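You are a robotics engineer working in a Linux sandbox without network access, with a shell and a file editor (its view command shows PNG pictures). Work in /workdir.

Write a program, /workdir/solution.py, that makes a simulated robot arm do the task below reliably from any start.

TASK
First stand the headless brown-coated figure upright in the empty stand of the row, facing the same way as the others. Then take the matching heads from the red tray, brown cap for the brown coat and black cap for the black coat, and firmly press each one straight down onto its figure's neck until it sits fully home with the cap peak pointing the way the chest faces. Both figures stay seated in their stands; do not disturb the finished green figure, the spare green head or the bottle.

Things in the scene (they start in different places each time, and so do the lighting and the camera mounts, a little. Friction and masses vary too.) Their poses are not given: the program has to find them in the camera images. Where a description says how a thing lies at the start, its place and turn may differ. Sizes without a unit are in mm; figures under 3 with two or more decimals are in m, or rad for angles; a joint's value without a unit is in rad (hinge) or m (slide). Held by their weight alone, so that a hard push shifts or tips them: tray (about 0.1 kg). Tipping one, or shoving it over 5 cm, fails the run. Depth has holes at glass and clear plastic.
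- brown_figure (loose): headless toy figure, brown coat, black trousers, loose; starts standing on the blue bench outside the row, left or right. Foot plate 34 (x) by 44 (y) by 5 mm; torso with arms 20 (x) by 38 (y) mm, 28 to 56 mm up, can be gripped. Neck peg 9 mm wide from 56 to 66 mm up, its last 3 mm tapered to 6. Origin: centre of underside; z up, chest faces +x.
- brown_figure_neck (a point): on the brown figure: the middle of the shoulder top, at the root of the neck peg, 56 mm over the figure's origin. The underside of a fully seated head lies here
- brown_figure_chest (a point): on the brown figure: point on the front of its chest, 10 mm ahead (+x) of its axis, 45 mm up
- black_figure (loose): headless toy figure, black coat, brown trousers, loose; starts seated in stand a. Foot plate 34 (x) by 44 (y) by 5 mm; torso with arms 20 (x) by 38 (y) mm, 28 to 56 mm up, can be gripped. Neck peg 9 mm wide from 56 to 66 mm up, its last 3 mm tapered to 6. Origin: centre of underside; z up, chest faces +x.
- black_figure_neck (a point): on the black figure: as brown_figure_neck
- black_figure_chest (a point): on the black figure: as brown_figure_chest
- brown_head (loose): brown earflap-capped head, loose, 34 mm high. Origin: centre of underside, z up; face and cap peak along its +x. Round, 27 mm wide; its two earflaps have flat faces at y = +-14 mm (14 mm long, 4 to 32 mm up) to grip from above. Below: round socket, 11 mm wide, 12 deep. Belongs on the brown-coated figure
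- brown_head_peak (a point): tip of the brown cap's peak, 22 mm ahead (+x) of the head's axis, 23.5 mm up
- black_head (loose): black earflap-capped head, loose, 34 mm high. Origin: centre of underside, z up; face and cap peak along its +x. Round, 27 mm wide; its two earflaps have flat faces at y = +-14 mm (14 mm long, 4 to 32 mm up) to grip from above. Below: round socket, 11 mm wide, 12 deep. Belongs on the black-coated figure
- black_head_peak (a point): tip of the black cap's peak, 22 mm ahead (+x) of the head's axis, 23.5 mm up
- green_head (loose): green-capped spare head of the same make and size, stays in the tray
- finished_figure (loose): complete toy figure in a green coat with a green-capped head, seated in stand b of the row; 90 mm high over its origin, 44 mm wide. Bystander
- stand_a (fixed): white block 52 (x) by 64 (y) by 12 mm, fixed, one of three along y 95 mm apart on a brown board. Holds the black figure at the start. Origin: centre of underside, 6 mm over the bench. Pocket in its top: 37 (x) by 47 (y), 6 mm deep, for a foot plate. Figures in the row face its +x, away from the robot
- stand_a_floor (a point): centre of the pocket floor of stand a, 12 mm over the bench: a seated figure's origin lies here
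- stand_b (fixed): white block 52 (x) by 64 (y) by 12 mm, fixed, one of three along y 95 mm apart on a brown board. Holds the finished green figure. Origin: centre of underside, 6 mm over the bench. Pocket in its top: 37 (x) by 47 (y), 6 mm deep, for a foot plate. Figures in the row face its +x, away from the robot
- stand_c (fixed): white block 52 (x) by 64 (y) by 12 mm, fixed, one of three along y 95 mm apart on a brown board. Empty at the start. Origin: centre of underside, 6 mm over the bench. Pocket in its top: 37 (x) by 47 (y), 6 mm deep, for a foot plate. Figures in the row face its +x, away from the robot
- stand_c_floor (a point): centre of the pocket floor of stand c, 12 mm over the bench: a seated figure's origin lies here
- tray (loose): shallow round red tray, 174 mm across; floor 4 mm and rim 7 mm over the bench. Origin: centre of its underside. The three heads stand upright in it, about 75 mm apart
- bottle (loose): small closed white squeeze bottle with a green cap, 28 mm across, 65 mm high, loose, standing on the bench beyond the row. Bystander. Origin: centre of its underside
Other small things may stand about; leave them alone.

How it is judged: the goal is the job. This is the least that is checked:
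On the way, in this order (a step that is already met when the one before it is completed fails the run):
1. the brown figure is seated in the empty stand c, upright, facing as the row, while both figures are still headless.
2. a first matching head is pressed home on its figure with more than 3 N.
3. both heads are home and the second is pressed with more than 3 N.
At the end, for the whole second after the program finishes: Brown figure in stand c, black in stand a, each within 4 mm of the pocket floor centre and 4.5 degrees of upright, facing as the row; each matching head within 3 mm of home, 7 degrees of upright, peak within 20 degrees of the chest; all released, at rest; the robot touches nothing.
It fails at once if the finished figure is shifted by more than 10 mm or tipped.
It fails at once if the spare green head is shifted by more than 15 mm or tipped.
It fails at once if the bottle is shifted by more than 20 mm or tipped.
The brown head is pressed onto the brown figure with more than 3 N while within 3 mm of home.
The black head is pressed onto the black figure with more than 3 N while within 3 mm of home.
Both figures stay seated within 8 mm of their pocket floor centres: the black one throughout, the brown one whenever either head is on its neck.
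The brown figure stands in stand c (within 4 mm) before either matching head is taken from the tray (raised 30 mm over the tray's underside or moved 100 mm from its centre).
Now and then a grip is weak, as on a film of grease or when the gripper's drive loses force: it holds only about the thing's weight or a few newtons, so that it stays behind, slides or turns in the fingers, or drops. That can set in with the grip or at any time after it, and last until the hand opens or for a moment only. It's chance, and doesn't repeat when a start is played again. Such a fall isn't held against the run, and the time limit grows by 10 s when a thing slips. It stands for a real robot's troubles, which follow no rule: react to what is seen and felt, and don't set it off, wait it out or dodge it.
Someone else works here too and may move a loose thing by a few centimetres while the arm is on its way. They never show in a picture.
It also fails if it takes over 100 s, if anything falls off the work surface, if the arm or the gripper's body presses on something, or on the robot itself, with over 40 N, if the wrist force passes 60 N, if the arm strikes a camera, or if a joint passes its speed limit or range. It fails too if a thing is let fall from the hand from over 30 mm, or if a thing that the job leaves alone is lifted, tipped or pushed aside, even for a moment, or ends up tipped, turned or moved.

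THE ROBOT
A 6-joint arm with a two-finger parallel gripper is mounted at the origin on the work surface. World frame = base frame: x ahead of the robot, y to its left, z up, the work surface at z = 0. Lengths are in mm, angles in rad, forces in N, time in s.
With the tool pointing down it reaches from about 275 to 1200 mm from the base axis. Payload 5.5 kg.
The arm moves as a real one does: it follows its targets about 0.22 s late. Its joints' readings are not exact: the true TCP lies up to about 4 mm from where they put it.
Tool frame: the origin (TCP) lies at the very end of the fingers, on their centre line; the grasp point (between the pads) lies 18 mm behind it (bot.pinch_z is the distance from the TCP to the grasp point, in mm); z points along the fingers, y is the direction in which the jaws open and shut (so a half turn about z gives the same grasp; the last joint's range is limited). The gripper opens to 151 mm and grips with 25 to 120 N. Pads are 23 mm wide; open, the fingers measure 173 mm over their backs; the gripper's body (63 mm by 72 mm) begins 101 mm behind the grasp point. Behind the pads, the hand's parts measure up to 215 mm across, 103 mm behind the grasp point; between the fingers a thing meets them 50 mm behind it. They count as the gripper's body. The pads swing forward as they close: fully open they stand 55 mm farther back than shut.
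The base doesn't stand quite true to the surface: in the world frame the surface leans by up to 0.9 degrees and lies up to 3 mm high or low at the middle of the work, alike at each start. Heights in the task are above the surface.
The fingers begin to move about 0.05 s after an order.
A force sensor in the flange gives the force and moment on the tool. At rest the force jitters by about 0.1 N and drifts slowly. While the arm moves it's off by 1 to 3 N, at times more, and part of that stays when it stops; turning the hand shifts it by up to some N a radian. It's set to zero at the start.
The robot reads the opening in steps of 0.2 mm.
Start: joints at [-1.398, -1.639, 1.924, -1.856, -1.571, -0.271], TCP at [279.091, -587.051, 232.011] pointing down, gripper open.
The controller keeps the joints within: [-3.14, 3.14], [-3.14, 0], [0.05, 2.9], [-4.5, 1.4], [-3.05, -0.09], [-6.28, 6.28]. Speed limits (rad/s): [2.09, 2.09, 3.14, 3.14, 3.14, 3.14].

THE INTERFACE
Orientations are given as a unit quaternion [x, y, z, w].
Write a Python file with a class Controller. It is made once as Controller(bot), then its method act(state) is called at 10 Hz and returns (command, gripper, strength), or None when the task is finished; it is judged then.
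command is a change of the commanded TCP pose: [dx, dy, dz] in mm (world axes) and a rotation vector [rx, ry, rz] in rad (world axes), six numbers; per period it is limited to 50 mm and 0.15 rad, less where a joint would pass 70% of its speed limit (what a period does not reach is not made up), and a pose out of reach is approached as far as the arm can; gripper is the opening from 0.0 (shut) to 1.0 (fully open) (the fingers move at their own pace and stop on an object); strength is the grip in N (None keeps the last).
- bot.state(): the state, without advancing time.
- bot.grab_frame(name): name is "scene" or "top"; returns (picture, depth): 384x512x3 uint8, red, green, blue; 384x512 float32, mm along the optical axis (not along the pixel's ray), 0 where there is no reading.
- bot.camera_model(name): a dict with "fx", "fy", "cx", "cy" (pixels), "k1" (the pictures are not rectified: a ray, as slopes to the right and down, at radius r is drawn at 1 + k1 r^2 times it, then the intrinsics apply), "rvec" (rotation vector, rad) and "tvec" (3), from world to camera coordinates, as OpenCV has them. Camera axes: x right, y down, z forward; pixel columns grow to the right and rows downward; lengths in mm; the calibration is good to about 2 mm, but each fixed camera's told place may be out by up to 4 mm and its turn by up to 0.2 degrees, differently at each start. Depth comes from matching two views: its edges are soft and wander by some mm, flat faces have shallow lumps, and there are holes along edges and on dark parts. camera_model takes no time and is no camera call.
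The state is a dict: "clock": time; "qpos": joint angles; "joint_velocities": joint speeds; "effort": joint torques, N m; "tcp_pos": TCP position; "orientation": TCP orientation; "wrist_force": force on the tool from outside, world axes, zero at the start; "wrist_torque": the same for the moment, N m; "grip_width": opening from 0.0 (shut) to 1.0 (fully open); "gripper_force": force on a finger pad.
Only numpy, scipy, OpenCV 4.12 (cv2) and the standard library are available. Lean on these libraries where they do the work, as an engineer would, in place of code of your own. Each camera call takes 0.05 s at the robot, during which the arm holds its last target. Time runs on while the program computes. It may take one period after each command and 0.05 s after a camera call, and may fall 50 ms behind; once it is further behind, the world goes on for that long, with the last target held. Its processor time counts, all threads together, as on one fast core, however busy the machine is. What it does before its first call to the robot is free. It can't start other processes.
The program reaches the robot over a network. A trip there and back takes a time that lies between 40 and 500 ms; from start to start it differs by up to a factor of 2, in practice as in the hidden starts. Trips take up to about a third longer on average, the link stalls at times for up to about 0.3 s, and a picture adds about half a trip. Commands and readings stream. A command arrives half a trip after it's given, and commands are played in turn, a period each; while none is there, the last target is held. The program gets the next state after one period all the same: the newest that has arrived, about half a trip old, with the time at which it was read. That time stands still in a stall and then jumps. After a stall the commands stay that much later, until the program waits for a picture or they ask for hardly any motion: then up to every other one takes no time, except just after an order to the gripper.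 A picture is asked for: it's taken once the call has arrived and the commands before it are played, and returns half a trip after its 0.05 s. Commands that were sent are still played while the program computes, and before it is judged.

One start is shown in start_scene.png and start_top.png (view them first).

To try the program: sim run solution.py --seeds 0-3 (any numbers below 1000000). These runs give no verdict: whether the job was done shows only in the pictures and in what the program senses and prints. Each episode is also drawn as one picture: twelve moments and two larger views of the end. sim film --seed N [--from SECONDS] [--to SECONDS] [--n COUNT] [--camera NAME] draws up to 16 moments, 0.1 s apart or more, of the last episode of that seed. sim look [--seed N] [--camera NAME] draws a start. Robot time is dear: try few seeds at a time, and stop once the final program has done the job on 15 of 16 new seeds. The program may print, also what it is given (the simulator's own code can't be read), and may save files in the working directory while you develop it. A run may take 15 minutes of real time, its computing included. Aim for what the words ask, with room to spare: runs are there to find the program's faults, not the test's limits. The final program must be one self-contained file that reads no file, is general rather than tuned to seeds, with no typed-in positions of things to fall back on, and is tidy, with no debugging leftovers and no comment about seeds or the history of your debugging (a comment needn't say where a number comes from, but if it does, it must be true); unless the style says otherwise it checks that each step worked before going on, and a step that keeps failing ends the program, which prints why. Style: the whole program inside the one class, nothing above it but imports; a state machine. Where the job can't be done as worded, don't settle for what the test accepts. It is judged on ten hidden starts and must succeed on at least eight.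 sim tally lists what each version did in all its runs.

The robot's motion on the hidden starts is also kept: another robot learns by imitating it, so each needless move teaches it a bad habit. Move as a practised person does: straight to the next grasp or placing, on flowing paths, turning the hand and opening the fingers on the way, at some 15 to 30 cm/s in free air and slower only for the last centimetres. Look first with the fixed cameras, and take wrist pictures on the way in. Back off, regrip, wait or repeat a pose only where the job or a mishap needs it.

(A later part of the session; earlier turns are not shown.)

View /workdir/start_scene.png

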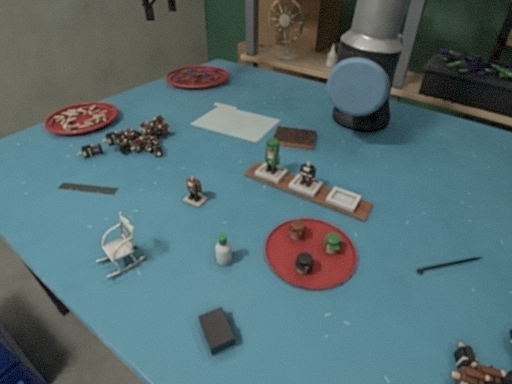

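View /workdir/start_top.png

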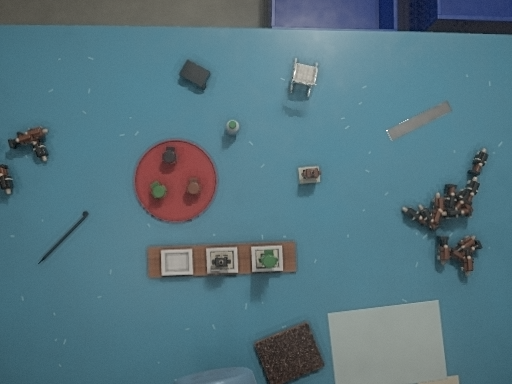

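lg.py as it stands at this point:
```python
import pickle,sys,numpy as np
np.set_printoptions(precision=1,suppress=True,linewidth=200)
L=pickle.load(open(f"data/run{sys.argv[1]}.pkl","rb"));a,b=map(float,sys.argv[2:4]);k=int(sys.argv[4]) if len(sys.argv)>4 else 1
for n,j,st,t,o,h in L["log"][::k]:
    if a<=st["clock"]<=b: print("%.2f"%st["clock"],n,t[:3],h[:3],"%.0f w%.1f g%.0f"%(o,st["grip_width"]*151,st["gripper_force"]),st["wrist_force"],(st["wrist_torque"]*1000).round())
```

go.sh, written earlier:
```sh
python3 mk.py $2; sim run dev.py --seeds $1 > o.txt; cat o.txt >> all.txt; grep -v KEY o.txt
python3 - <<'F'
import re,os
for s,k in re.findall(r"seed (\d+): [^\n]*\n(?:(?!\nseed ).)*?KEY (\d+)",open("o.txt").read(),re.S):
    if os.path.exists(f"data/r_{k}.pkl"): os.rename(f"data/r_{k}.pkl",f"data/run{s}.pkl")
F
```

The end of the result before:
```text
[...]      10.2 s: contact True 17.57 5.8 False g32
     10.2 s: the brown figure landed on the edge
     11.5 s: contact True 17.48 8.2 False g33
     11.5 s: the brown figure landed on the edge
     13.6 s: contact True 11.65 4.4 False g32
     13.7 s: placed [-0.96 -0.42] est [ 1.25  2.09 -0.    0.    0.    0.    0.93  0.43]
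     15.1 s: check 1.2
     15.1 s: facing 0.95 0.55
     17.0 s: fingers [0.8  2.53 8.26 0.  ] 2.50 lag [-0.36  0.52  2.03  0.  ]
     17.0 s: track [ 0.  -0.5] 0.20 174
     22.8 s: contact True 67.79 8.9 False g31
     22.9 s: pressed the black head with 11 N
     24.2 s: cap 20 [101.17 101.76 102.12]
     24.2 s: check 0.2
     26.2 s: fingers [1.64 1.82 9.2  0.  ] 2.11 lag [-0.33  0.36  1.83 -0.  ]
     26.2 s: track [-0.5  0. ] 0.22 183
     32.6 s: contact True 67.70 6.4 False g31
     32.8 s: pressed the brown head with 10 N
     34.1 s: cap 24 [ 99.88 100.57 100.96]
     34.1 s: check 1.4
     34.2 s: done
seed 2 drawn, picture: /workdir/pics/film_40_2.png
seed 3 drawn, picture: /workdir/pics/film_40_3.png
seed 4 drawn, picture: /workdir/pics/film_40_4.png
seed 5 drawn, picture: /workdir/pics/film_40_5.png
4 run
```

```bash
cd /workdir; cat > pk.py <<'E'
import pickle,sys,numpy as np
for s in sys.argv[1:]:
    L=pickle.load(open(f"data/run{s}.pkl","rb"))["log"];out=[]
    f=np.array([l[2]["wrist_force"][2] for l in L])
    for i in range(1,len(f)-1):
        if f[i]>12 and f[i]>=f[i-1] and f[i]>f[i+1]: out.append("%.1f %s %s %.0f"%(L[i][2]["clock"],L[i][0],L[i][1],f[i]))
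    print(s,out)
E
python3 pk.py 2 3 4 5; python3 lg.py 5 5.7 6.8;  python3 lg.py 4 16.5 19.5 2
cat > hook2.py <<'E'

Dev=Controller
class Controller(Dev):
    dropped=False
    def carry(s):
        if not s.dropped and s.job.is_head==bool(s.key%3):
            s.dropped=True
            for _ in s.travel(s.over_seat(s.job.hover),s.job.hang):
                if s.apart(s.target,s.job.picked_at)>25+s.key%50: s.opening=s.job.width+6
                if s.opening>0 and s.width()>s.job.width+3: return s.lost()
                yield
        return (yield from Base.carry(s))
    def choose(s):
        if s.dropped: s.jobs=[]
        return (yield from Base.choose(s))
E
bash go.sh 11-14 hook2.py | grep -v "obs\|register\|printed\|fingers\|track\|facing"
```

```text
2 ['12.8 release brown figure 28', '22.8 release brown head 15', '33.9 release black head 14']
3 ['21.0 release black head 14']
4 ['25.5 release brown head 14']
5 ['11.7 insert brown figure 31', '18.5 carry black head 12', '23.1 release black head 14', '33.0 release brown head 14']
5.72 grasp [610.6 144.9  31.6] [610.8 145.2  68.8] 52 w52.0 g0 [1.6 0.9 1.3] [  26. -103.  -39.]
5.82 grasp [610.6 144.9  31. ] [610.8 145.   56.7] 52 w52.0 g0 [ 1.5 -0.6  2.2] [  42. -109.  -31.]
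5.92 grasp [610.6 144.9  31. ] [610.7 144.9  46.2] 52 w52.0 g0 [ 0.9 -0.3  0.6] [  31. -101.  -34.]
6.02 grasp [610.6 144.9  31. ] [610.5 144.9  38.5] 0 w52.0 g0 [ 1.4  0.3 -0.9] [ 59. -80. -23.]
6.12 grasp [610.6 144.9  31. ] [610.5 144.9  34.1] 0 w52.0 g0 [ 1.6  0.1 -0.8] [ 18. -86. -45.]
6.22 grasp [610.6 144.9  31. ] [610.5 144.9  32.2] 0 w45.6 g0 [ 1.3 -0.3  0.1] [ 16. -96. -45.]
6.32 grasp [610.6 144.9  31. ] [610.6 144.9  31.4] 0 w29.6 g0 [ 1.2  0.  -0.2] [ 25. -86. -36.]
6.41 grasp [610.6 144.9  31. ] [611.  144.9  31.6] 0 w18.5 g31 [2.7 0.6 1. ] [ 101. -325.   -6.]
6.52 carry [610.6 144.9  31.9] [611.  144.9  31.5] 0 w18.5 g32 [0.5 1.  6.5] [100. 366. -13.]
6.62 carry [610.6 144.9  37.6] [611.  144.9  31.5] 0 w18.5 g32 [0.1 0.8 6.9] [ 88. 516. -22.]
6.72 carry [610.6 144.9  50.1] [611.  144.9  31.5] 0 w18.5 g32 [0.6 0.5 5.7] [ 81. 294. -26.]
16.54 grasp [ 588.1 -169.5   15. ] [ 588.2 -169.6   30.7] 0 w52.0 g0 [3.1 5.1 0. ] [231. -81.  39.]
16.73 grasp [ 588.1 -169.5   15. ] [ 587.9 -169.5   18.5] 0 w52.0 g0 [ 2.8  6.6 -0.5] [235. -82.  45.]
16.94 grasp [ 588.1 -169.5   15. ] [ 588.  -169.5   15.5] 0 w29.6 g0 [2.5 6.1 0.2] [214. -66.  34.]
17.14 carry [ 588.1 -169.5   15.9] [ 588.6 -169.8   15.6] 0 w26.4 g31 [2.3 6.7 1.9] [250. -97.  40.]
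17.34 catch [ 588.1 -169.5   33.4] [ 588.1 -169.5   15. ] 0 w28.0 g2 [2.6 6.3 0.3] [ 208. -105.   32.]
17.54 catch [ 588.1 -169.5   33.4] [ 588.  -169.5   15.4] 0 w28.0 g2 [ 2.8  6.6 -0.3] [236. -69.  46.]
17.74 catch [ 588.1 -169.5   33.4] [ 587.9 -169.4   23.9] 0 w28.0 g2 [ 4.2  6.1 -0.3] [226. -81.  39.]
17.93 catch [ 588.1 -169.5   32.5] [ 588.2 -169.6   31.7] 0 w28.0 g2 [ 3.1  6.7 -0.3] [228. -88.  36.]
18.14 catch [ 588.1 -169.5   20.6] [ 588.1 -169.5   33.2] 0 w28.0 g2 [ 3.1  6.  -0.4] [215. -83.  38.]
18.33 catch [ 588.1 -169.5   15. ] [ 588.1 -169.5   33. ] 0 w28.0 g2 [ 3.7  5.6 -0.8] [210. -93.  40.]
18.54 catch [ 588.1 -169.5   15. ] [ 588.2 -169.6   26.6] 0 w28.0 g2 [2.8 6.4 0.5] [219. -85.  35.]
18.74 catch [ 588.1 -169.5   15. ] [ 588.  -169.5   17.8] 42 w28.0 g2 [ 3.   6.5 -0.3] [232. -88.  35.]
18.93 grasp [ 588.1 -169.5   15. ] [ 588.  -169.5   15.4] 42 w33.0 g0 [2.9 6.1 0.8] [234. -88.  39.]
19.14 grasp [ 588.1 -169.5   15. ] [ 588.1 -169.5   15.1] 0 w42.1 g0 [3.1 6.  0.4] [224. -91.  44.]
19.34 grasp [ 588.1 -169.5   15. ] [ 588.1 -169.5   15. ] 0 w42.1 g0 [3.  6.1 0.4] [231. -82.  44.]
seed 11: stopped at 100.01 s: out of time (100.01 s, 2.99 s of it while the program computed)
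  peaks (forces smoothed over 0.04 s; joint_speed as a share of its limit): {'wrist_N': 32.39, 'joint_speed': 0.54}
      9.4 s: plate [-4.25 -1.29  0.    0.  ] 1.97
     11.5 s: contact True 17.26 4.4 False g32
     11.5 s: the brown figure landed on the edge
     13.0 s: contact True 16.99 8.4 False g34
     13.0 s: the brown figure landed on the edge
     16.3 s: contact True 11.22 3.7 False g33
     16.4 s: placed [-0.66 -0.64] est [-2.72 -1.86  0.    0.    0.    0.    1.1   0.78]
     18.0 s: check 0.9
     22.0 s: lost the brown head
     24.8 s: rest [0. 0. 0.] [ 545.57 -113.39   -5.78   -0.36] 2.78 3.70
     24.8 s: rest [  0. -90.   0.] [ 549.05 -115.07    9.14    5.55] 2.36 3.40
     24.8 s: rest [-42.89 -82.39  42.89] [ 549.01 -116.9    -0.54   -0.29] 2.53 3.42
     24.8 s: rest [ 42.89 -82.39 -42.89] [ 549.7  -114.18    4.71    5.49] 2.30 3.17
     24.8 s: rest [-69.28 -69.28  69.28] [ 549.62 -114.94   -0.38    5.56] 2.32 3.08
     24.8 s: rest [ 69.28 -69.28 -69.28] [ 549.52 -115.02   -5.73    5.5 ] 2.13 3.19
     24.8 s: rest [-103.24   -0.    147.45] [ 548.76 -115.17   -8.99    5.58] 2.46 3.49
     24.8 s: rest [  0. 180.   0.] [ 545.15 -113.78    1.8     3.  ] 2.93 3.97
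     24.8 s: the brown head has fallen over
     52.1 s: rest [0. 0. 0.] [564.32 -21.64 -15.33   3.17] 0.92 2.53
     52.1 s: rest [  0. -90.   0.] [559.56 -22.12  -5.59   3.27] 1.78 3.17
     52.1 s: rest [-42.89 -82.39  42.89] [559.17 -22.64  -1.95   3.47] 1.94 3.24
     52.1 s: rest [ 42.89 -82.39 -42.89] [559.93 -22.22  -7.27   3.22] 1.90 3.31
     52.1 s: rest [-69.28 -69.28  69.28] [559.52 -21.9   -2.78   3.43] 1.73 3.15
     52.1 s: rest [ 69.28 -69.28 -69.28] [559.79 -23.37  -3.83   3.29] 1.78 3.19
     52.1 s: rest [-103.24   -0.    147.45] [561.99 -21.91 -11.23   3.25] 1.92 3.49
     52.1 s: rest [  0. 180.   0.] [564.52 -21.82  -7.79  -0.  ] 0.98 2.26
     52.1 s: the brown head has fallen over
     78.3 s: rest [0. 0. 0.] [552.68 -23.6    3.49   1.57] 2.33 3.69
     78.3 s: rest [  0. -90.   0.] [553.28 -17.6   -7.39   1.45] 1.46 2.71
     78.3 s: rest [-42.89 -82.39  42.89] [552.91 -17.64  -6.41   1.5 ] 1.79 3.14
     78.3 s: rest [ 42.89 -82.39 -42.89] [552.56 -18.02   4.     1.47] 1.78 3.11
     78.3 s: rest [-69.28 -69.28  69.28] [553.63 -18.12   0.97   1.51] 1.92 3.18
     78.3 s: rest [ 69.28 -69.28 -69.28] [552.9  -18.09  -3.77   1.45] 1.86 3.18
     78.3 s: rest [-103.24   -0.    147.45] [553.11 -19.09 -13.37   1.48] 1.35 2.90
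     78.3 s: rest [  0. 180.   0.] [552.78 -23.6   -3.9    4.64] 2.57 3.78
     78.3 s: the brown head has fallen over
seed 12: stopped at 100.01 s: out of time (100.01 s, 3.75 s of it while the program computed)
  peaks (forces smoothed over 0.04 s; joint_speed as a share of its limit): {'wrist_N': 24.87, 'joint_speed': 0.57}
      8.1 s: plate [ 0.63 -0.55  0.    0.  ] 1.14
      9.8 s: contact True 17.93 5.0 False g32
      9.8 s: the brown figure landed on the edge
     10.9 s: contact True 17.87 6.6 False g33
     10.9 s: the brown figure landed on the edge
     13.1 s: contact True 12.00 11.6 False g33
     13.2 s: placed [-0.7  -0.51] est [ 2.63 -0.12 -0.    0.    0.   -0.    0.96  0.1 ]
     14.6 s: check 0.1
     18.8 s: lost the black head
     21.7 s: rest [0. 0. 0.] [603.47 138.12  -3.11   3.97] 3.07 5.03
     21.7 s: rest [  0. -90.   0.] [602.79 135.25  -1.86   4.04] 2.60 4.30
     21.7 s: rest [-42.89 -82.39  42.89] [602.31 133.36   4.51   4.14] 3.07 4.68
     21.7 s: rest [ 42.89 -82.39 -42.89] [602.97 133.72   2.06   3.95] 2.92 4.81
     21.7 s: rest [-69.28 -69.28  69.28] [600.26 134.26   5.05   4.03] 2.16 3.36
     21.7 s: rest [ 69.28 -69.28 -69.28] [601.05 133.84   8.34   3.97] 2.33 4.31
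     21.7 s: rest [-103.24   -0.    147.45] [602.79 134.94   3.07   4.04] 2.84 4.75
     21.7 s: rest [  0. 180.   0.] [602.94 138.61  -7.07   0.96] 3.28 5.38
     21.7 s: the black head has fallen over
     47.8 s: rest [0. 0. 0.] [576.15  -4.27  -8.96   0.05] 1.49 2.35
     47.8 s: rest [  0. -90.   0.] [580.1   -3.73  -1.34   0.26] 2.10 3.35
     47.8 s: rest [-42.89 -82.39  42.89] [580.64  -3.95  -8.77   0.26] 2.02 3.45
     47.8 s: rest [ 42.89 -82.39 -42.89] [580.98  -3.69 -13.1    0.16] 2.17 3.55
     47.8 s: rest [-69.28 -69.28  69.28] [580.84  -4.65  -4.98   0.33] 2.07 3.61
     47.8 s: rest [ 69.28 -69.28 -69.28] [581.9   -4.45  -7.37   3.41] 2.26 3.62
     47.8 s: rest [-103.24   -0.    147.45] [576.78  -4.65   3.99   0.26] 2.43 3.76
     47.8 s: rest [  0. 180.   0.] [576.52  -4.32  -2.41   3.21] 1.68 2.56
     47.8 s: the black head has fallen over
     81.6 s: rest [0. 0. 0.] [580.37  -3.83  -5.35   4.7 ] 2.05 2.95
     81.6 s: rest [  0. -90.   0.] [579.58  -8.97   0.45   1.23] 2.72 4.27
     81.6 s: rest [-42.89 -82.39  42.89] [578.72  -8.22  -3.92   1.11] 3.06 4.50
     81.6 s: rest [ 42.89 -82.39 -42.89] [579.72  -8.76  -2.17   1.26] 3.19 4.95
     81.6 s: rest [-69.28 -69.28  69.28] [581.2   -7.79  -5.93   1.3 ] 3.00 4.55
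     81.6 s: rest [ 69.28 -69.28 -69.28] [581.29  -5.96  -7.3    4.37] 2.99 4.53
     81.6 s: rest [-103.24   -0.    147.45] [578.2  -11.6   -3.21   1.17] 3.10 4.92
     81.6 s: rest [  0. 180.   0.] [580.88  -4.03 -15.29   1.6 ] 1.95 3.75
     89.4 s: contact True 78.04 8.6 False g31
     89.7 s: cap 27 [ 72.69 109.68 110.86]
     89.7 s: the black head landed on the edge
     90.7 s: contact True 78.03 4.2 False g31
     91.0 s: cap 21 [ 72.31 110.24 111.51]
     91.0 s: the black head landed on the edge
     92.1 s: contact True 78.03 8.2 False g31
     92.4 s: cap 42 [ 81.94 107.2  110.53]
     92.4 s: the black head landed on the edge
     93.5 s: contact True 78.05 7.0 False g31
     93.8 s: cap 31 [108.18 110.48 111.08]
     93.8 s: the black head landed on the edge
     94.9 s: contact True 78.05 8.3 False g31
     95.2 s: cap 26 [ 72.5   83.1  110.65]
     95.6 s: pressed the black head with 11 N
     96.9 s: cap 10 [69.57 71.06 73.7 ]
     96.9 s: check 30.9
     96.9 s: the black head is not seated
     99.4 s: rest [0. 0. 0.] [516.75 -77.53  -8.7    2.19] 2.93 4.17
     99.4 s: rest [  0. -90.   0.] [513.97 -73.64 -17.07   5.06] 1.97 3.39
     99.4 s: rest [-42.89 -82.39  42.89] [512.98 -72.86  -1.08   5.05] 2.17 3.04
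     99.4 s: rest [ 42.89 -82.39 -42.89] [514.24 -72.47  -2.92   5.15] 2.75 3.83
     99.4 s: rest [-69.28 -69.28  69.28] [513.02 -73.15   4.84   5.14] 2.88 3.99
     99.4 s: rest [ 69.28 -69.28 -69.28] [513.65 -73.66  -7.38   5.1 ] 2.91 3.90
     99.4 s: rest [-103.24   -0.    147.45] [513.17 -70.47  -6.75   5.03] 1.87 2.80
     99.4 s: rest [  0. 180.   0.] [516.88 -76.74   5.92   5.38] 2.93 4.38
     99.4 s: the black head has fallen over
seed 13: ran (63.01 s, 2.58 s of it while the program computed)
  peaks (forces smoothed over 0.04 s; joint_speed as a share of its limit): {'wrist_N': 16.58, 'joint_speed': 0.46}; upsets: ['brown_figure was moved 32 mm at 3.7 s']
      4.7 s: the brown figure has been moved by 32 mm
      9.9 s: plate [3.77 6.7  0.   0.  ] 1.67
     11.7 s: contact True 17.79 5.0 False g32
     11.7 s: the brown figure landed on the edge
     12.8 s: contact True 17.79 3.8 False g32
     12.8 s: the brown figure landed on the edge
     15.0 s: contact True 12.12 8.6 False g33
     15.1 s: placed [-0.87 -0.41] est [ 3.95  2.54 -0.    0.    0.   -0.    4.62  0.08]
     16.5 s: check 0.4
     20.8 s: lost the brown head
     23.5 s: rest [0. 0. 0.] [ 587.51 -200.36   -3.95    4.47] 2.48 3.54
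     23.5 s: rest [  0. -90.   0.] [ 584.54 -201.55   12.      1.02] 2.37 3.56
     23.5 s: rest [-42.89 -82.39  42.89] [ 585.36 -204.54   -5.69    1.01] 2.08 3.49
     23.5 s: rest [ 42.89 -82.39 -42.89] [ 585.19 -204.62   -0.7     0.93] 2.07 3.15
     23.5 s: rest [-69.28 -69.28  69.28] [ 585.74 -202.76    7.34    1.03] 2.15 3.39
     23.5 s: rest [ 69.28 -69.28 -69.28] [ 584.8  -202.68    7.89    0.91] 1.81 2.80
     23.5 s: rest [-103.24   -0.    147.45] [ 585.02 -205.     -6.67    1.08] 2.05 3.06
     23.5 s: rest [  0. 180.   0.] [ 587.   -200.56    0.32    1.47] 2.47 3.38
     23.5 s: the brown head has fallen over
     50.9 s: rest [0. 0. 0.] [597.01 -80.44  -2.74  -0.17] 1.16 1.65
     50.9 s: rest [  0. -90.   0.] [601.14 -81.07  12.27   6.04] 2.08 3.37
     50.9 s: rest [-42.89 -82.39  42.89] [602.11 -78.98   1.34   0.3 ] 2.50 3.52
     50.9 s: rest [ 42.89 -82.39 -42.89] [602.88 -80.02 -13.71   0.03] 2.12 3.56
     50.9 s: rest [-69.28 -69.28  69.28] [602.57 -81.12  -5.22   0.2 ] 2.12 3.31
     50.9 s: rest [ 69.28 -69.28 -69.28] [601.73 -79.     3.79   0.04] 2.16 3.19
     50.9 s: rest [-103.24   -0.    147.45] [598.84 -79.35  -1.9   -0.12] 2.63 3.51
     50.9 s: rest [  0. 180.   0.] [598.4  -81.19 -12.84   2.85] 1.27 3.09
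     60.1 s: contact True 68.17 6.3 False g31
     60.2 s: pressed the brown head with 10 N
     61.5 s: cap 21 [100.67 101.17 101.63]
     61.5 s: check 0.8
     61.6 s: done
seed 14: stopped at 54.77 s: the force at the wrist passed 60 N (54.77 s, 2.38 s of it while the program computed)
  peaks (forces smoothed over 0.04 s; joint_speed as a share of its limit): {'wrist_N': 64.01, 'joint_speed': 0.5}
      9.2 s: plate [-0.22  3.97  0.    0.  ] 1.10
     12.1 s: contact True 11.77 9.9 False g33
     12.2 s: placed [ 0.22 -0.3 ] est [ 0.27  2.3   0.    0.   -0.   -0.    2.18  0.23]
     13.6 s: check 2.6
     18.7 s: lost the black head
     21.3 s: rest [0. 0. 0.] [515.55 131.73   4.66   5.54] 2.66 4.34
     21.3 s: rest [  0. -90.   0.] [519.82 129.57   0.32   5.44] 1.97 2.99
     21.3 s: rest [-42.89 -82.39  42.89] [519.9  129.12   3.56   5.47] 2.05 2.88
     21.3 s: rest [ 42.89 -82.39 -42.89] [519.54 129.78  -0.65   5.41] 2.11 3.36
     21.3 s: rest [-69.28 -69.28  69.28] [519.9  129.22   3.08   5.46] 1.59 2.34
     21.3 s: rest [ 69.28 -69.28 -69.28] [520.44 129.32   5.48   5.44] 1.88 2.78
     21.3 s: rest [-103.24   -0.    147.45] [518.84 131.09  -4.87   5.44] 2.03 3.15
     21.3 s: rest [  0. 180.   0.] [522.53 129.03  -4.59   5.86] 3.05 4.59
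     21.3 s: the black head has fallen over
     48.2 s: rest [0. 0. 0.] [496.22 279.43  -2.55   0.52] 1.21 1.75
     48.2 s: rest [  0. -90.   0.] [500.28 280.2    3.41   3.29] 1.96 2.76
     48.2 s: rest [-42.89 -82.39  42.89] [500.09 282.34  -3.09   3.22] 1.79 2.93
     48.2 s: rest [ 42.89 -82.39 -42.89] [499.33 284.73  -9.64   0.28] 1.83 2.92
     48.2 s: rest [-69.28 -69.28  69.28] [499.87 281.39   4.67   3.31] 1.87 2.85
     48.2 s: rest [ 69.28 -69.28 -69.28] [499.22 283.52  -1.64   0.32] 1.75 2.98
     48.2 s: rest [-103.24   -0.    147.45] [503.03 280.12  -2.14   2.94] 1.98 3.14
     48.2 s: rest [  0. 180.   0.] [497.01 281.44  -5.79   3.86] 1.47 2.26
     53.8 s: the grip on the black head is limp
seed 11 drawn, picture: /workdir/pics/film_44_11.png
seed 12 drawn, picture: /workdir/pics/film_44_12.png
seed 13 drawn, picture: /workdir/pics/film_44_13.png
seed 14 drawn, picture: /workdir/pics/film_44_14.png
4 run
```

```bash
cd /workdir; sim film --seed 14 --from 51.5 --to 54.7 --n 8;  sim film --seed 12 --from 21 --to 48 --n 16; python3 lg.py 13 23 51 5 | cut -c1-100
```

```text
picture: /workdir/pics/part_0_14.png
picture: /workdir/pics/part_1_12.png
24.65 stand_up [ 356.7 -315.1  170. ] [ 340.  -323.3  170. ] 52 w52.0 g0 [6.5 1.2 0.1] [ 45.   9. 12
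25.15 stand_up [ 465.6 -261.8  170. ] [ 380.9 -304.   170.1] 52 w52.0 g0 [4.3 1.9 0.7] [-0. 94. 86.]
25.64 stand_up [ 569.9 -210.8  123.5] [ 488.3 -252.   168.9] 52 w52.0 g0 [ 4.  -0.2 -0.4] [53. 20. 1
26.15 stand_up [ 579.  -206.4   68. ] [ 573.9 -209.5  103.3] 52 w52.0 g0 [ 3.3  3.9 -0.5] [ 125. -12
26.65 stand_up [ 579.  -206.4   33.3] [ 579.1 -206.4   66.2] 52 w52.0 g0 [2.6 2.3 0.7] [50.  5. -6.]
27.15 stand_up [ 579.  -206.4   21. ] [ 578.9 -206.3   27.1] 52 w52.0 g0 [2.6 3.1 0. ] [ 57.   7. -1
27.64 stand_up [ 579.  -206.4   19.5] [ 579.  -206.4   21. ] 52 w52.0 g0 [2.8 3.2 0.7] [ 60. -17.  -
28.14 stand_up [ 579.  -206.4   17.8] [ 579.  -206.4   19.3] 52 w52.0 g0 [2.4 2.5 1.2] [68. -6. -9.]
28.64 stand_up [ 579.  -206.4   16.1] [ 579.  -206.4   17.6] 52 w52.0 g0 [2.1 2.7 0.8] [61. -6.  0.]
29.15 stand_up [ 579.  -206.4   14.3] [ 579.  -206.4   15.8] 52 w52.0 g0 [2.6 2.3 0.5] [ 51.   5. -1
29.64 stand_up [ 579.  -206.4   12.7] [ 579.  -206.4   14.2] 52 w52.0 g0 [ 3.   2.4 -0.4] [ 30.  24.
30.15 stand_up [ 579.  -206.4   11.1] [ 579.  -206.4   12.5] 52 w52.0 g0 [ 2.9  3.  -0.3] [ 35.   9.
30.63 stand_up [ 579.  -206.4   10.3] [ 579.  -206.4   11.2] 52 w52.0 g0 [2.9 2.6 0.2] [ 57.   7. -2
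31.15 stand_up [ 579.  -206.4    9.2] [ 579.  -206.4   10.1] 52 w52.0 g0 [2.9 2.6 0.5] [ 60.  -1. -1
31.65 stand_up [ 579.  -206.4    8.2] [ 579.  -206.4    9.1] 52 w52.0 g0 [2.8 2.2 0.6] [ 61.   1. -1
32.15 stand_up [ 579.  -206.4    8.2] [ 579.4 -206.6    8.6] 0 w33.2 g30 [2.1 3.2 6.7] [236. 320. -1
32.65 stand_up [ 579.  -206.3   58.7] [ 578.9 -206.3   10.3] 0 w33.0 g30 [ 2.6  2.5 -0.7] [ 44.   9.
33.14 stand_up [ 590.8 -118.2   64.6] [ 579.9 -203.1   58.7] 0 w33.0 g30 [1.8 2.1 0.2] [-135.   45. 
33.65 stand_up [595.6 -82.2  31.4] [ 592.6 -108.6   64.5] 0 w33.0 g30 [ 2.9  2.8 -0.4] [274. -12. -3
34.14 stand_up [595.6 -82.2   9.6] [595.7 -82.6  25.4] 0 w33.0 g30 [2.5 1.8 1.4] [ 77.   8. -27.]
34.64 stand_up [595.6 -82.2   8.3] [595.6 -82.2   9.8] 0 w33.0 g30 [ 0.8  1.8 -0. ] [ 56.  14. -20.]
35.14 stand_up [595.6 -82.2   6.7] [595.6 -82.2   8.2] 0 w33.0 g30 [1.3 2.4 0. ] [ 44.  13. -37.]
35.65 stand_up [595.6 -82.2   4.9] [595.6 -82.2   6.4] 0 w33.0 g30 [1.2 2.1 0.3] [ 56.  19. -30.]
36.15 stand_up [595.6 -82.2   3.7] [595.6 -82.2   4.7] 0 w33.0 g30 [1.1 1.9 3.4] [117. 232. -49.]
36.65 stand_up [595.6 -82.2   5.2] [595.6 -82.2   4.2] 45 w44.9 g0 [ 1.4  2.2 -0.2] [ 39.  21. -38.]
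37.14 stand_up [595.6 -82.2   9.2] [595.2 -81.9   5.1] 45 w44.9 g0 [ 1.4  1.7 -0.2] [-240.   47.  -1
37.64 stand_up [595.6 -82.2  13.2] [594.8 -81.7   8.5] 45 w44.9 g0 [0.8 0.8 0.5] [-1255.   190.   -2
38.15 stand_up [595.6 -82.2  14. ] [595.2 -81.9  12.8] 45 w44.9 g0 [ 1.5 -1.8 -1. ] [-2161.   321.  
38.64 stand_up [595.6 -82.2  14.8] [595.8 -82.3  14.2] 0 w32.3 g30 [ 0.7 -1.4  4.6] [-897.  365.  11
39.15 stand_up [595.6 -82.2  41. ] [595.5 -82.1  19.2] 0 w32.3 g30 [ 0.  -1.9 -1.6] [-2273.   329.  
39.65 stand_up [595.6 -82.2  41. ] [595.7 -82.3  40.4] 0 w32.3 g30 [ 0.4 -2.  -0.5] [-2204.   309.  
40.15 stand_up [595.6 -82.2  41. ] [595.  -81.8  40.2] 0 w32.3 g30 [ 1.4 -0.8  0.4] [-1799.   260.  
40.64 stand_up [595.6 -82.2  41. ] [594.8 -81.8  39.8] 0 w32.3 g30 [1.  0.2 0.3] [-845.  123.  -24.]
41.15 stand_up [595.6 -82.2  41. ] [594.8 -82.2  39.7] 0 w32.3 g30 [ 1.7  2.5 -0.5] [278. -28. -43.]
41.65 stand_up [595.6 -82.2  41. ] [594.7 -82.6  39.8] 0 w32.3 g30 [ 0.7  3.6 -2.2] [1356. -188.  -2
42.14 stand_up [595.6 -82.2  40.3] [594.7 -82.5  40.2] 0 w32.3 g30 [ 1.1  5.7 -3.5] [2324. -320.  -2
42.65 stand_up [595.6 -82.2  26. ] [595.7 -82.2  36.8] 0 w32.3 g30 [ 1.9  4.9 -2. ] [2351. -321.  -1
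43.15 stand_up [595.6 -82.2  24.7] [595.6 -82.2  26.2] 0 w32.3 g30 [ 1.9  4.5 -3. ] [2354. -320.  -1
43.64 stand_up [595.6 -82.2  23.1] [595.6 -82.2  24.6] 0 w32.3 g30 [ 2.3  5.2 -2.2] [2367. -328.  -2
44.15 stand_up [595.6 -82.2  21.4] [595.6 -82.2  22.9] 0 w32.3 g30 [ 1.8  4.2 -2.5] [2356. -322.  -1
44.65 stand_up [595.6 -82.2  19.8] [595.6 -82.2  21.3] 0 w32.3 g30 [ 1.3  4.5 -1.7] [2105. -232.  -7
45.14 stand_up [595.6 -82.2  21.5] [595.7 -82.2  20.2] 62 w47.9 g0 [ 1.7  4.5 -2.1] [2354. -305.  -2
45.64 stand_up [595.6 -82.2  60.1] [595.5 -82.2  24.6] 62 w62.0 g0 [ 2.1  4.8 -3.1] [2358. -330.  -1
46.15 stand_up [595.6 -82.2  66.5] [595.8 -82.2  60.4] 62 w62.0 g0 [ 2.5  4.5 -2.8] [2241. -317.  -2
46.64 stand_up [595.6 -82.2  79. ] [595.  -82.4  67.3] 62 w62.0 g0 [ 2.4  6.  -3. ] [2120. -297.  -4
47.15 stand_up [595.6 -82.2  91.5] [594.8 -82.6  79.4] 62 w62.0 g0 [ 1.4  2.7 -0.6] [1135. -150.  -1
47.65 stand_up [595.6 -82.2  94. ] [595.3 -82.5  91.5] 62 w62.0 g0 [ 2.   1.6 -0.3] [ 66.   6. -36.]
48.15 relocate [595.6 -82.2 109.5] [595.6 -82.3  94. ] 52 w52.0 g0 [1.6 1.3 0. ] [ 48.   9. -37.]
48.65 relocate [595.6 -82.2 132.8] [595.7 -82.3 114.7] 52 w52.0 g0 [ 1.8  1.6 -0. ] [ 35.  13. -32.]
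49.15 relocate [ 534.4 -134.9  170. ] [593.3 -84.2 142.3] 52 w52.0 g0 [ 2.1  2.7 -0.4] [ 154. -109. 
49.65 relocate [ 433.1 -222.1  170. ] [ 522.3 -146.7  169.9] 52 w52.0 g0 [ 1.6  1.8 -0.8] [ 43.   7.
50.15 relocate [ 344.2 -298.6  170. ] [ 421.5 -233.6  170.3] 52 w52.0 g0 [ 1.1  3.2 -1.3] [ 52.  14.
```

View /workdir/pics/part_0_14.png

View /workdir/pics/part_1_12.png

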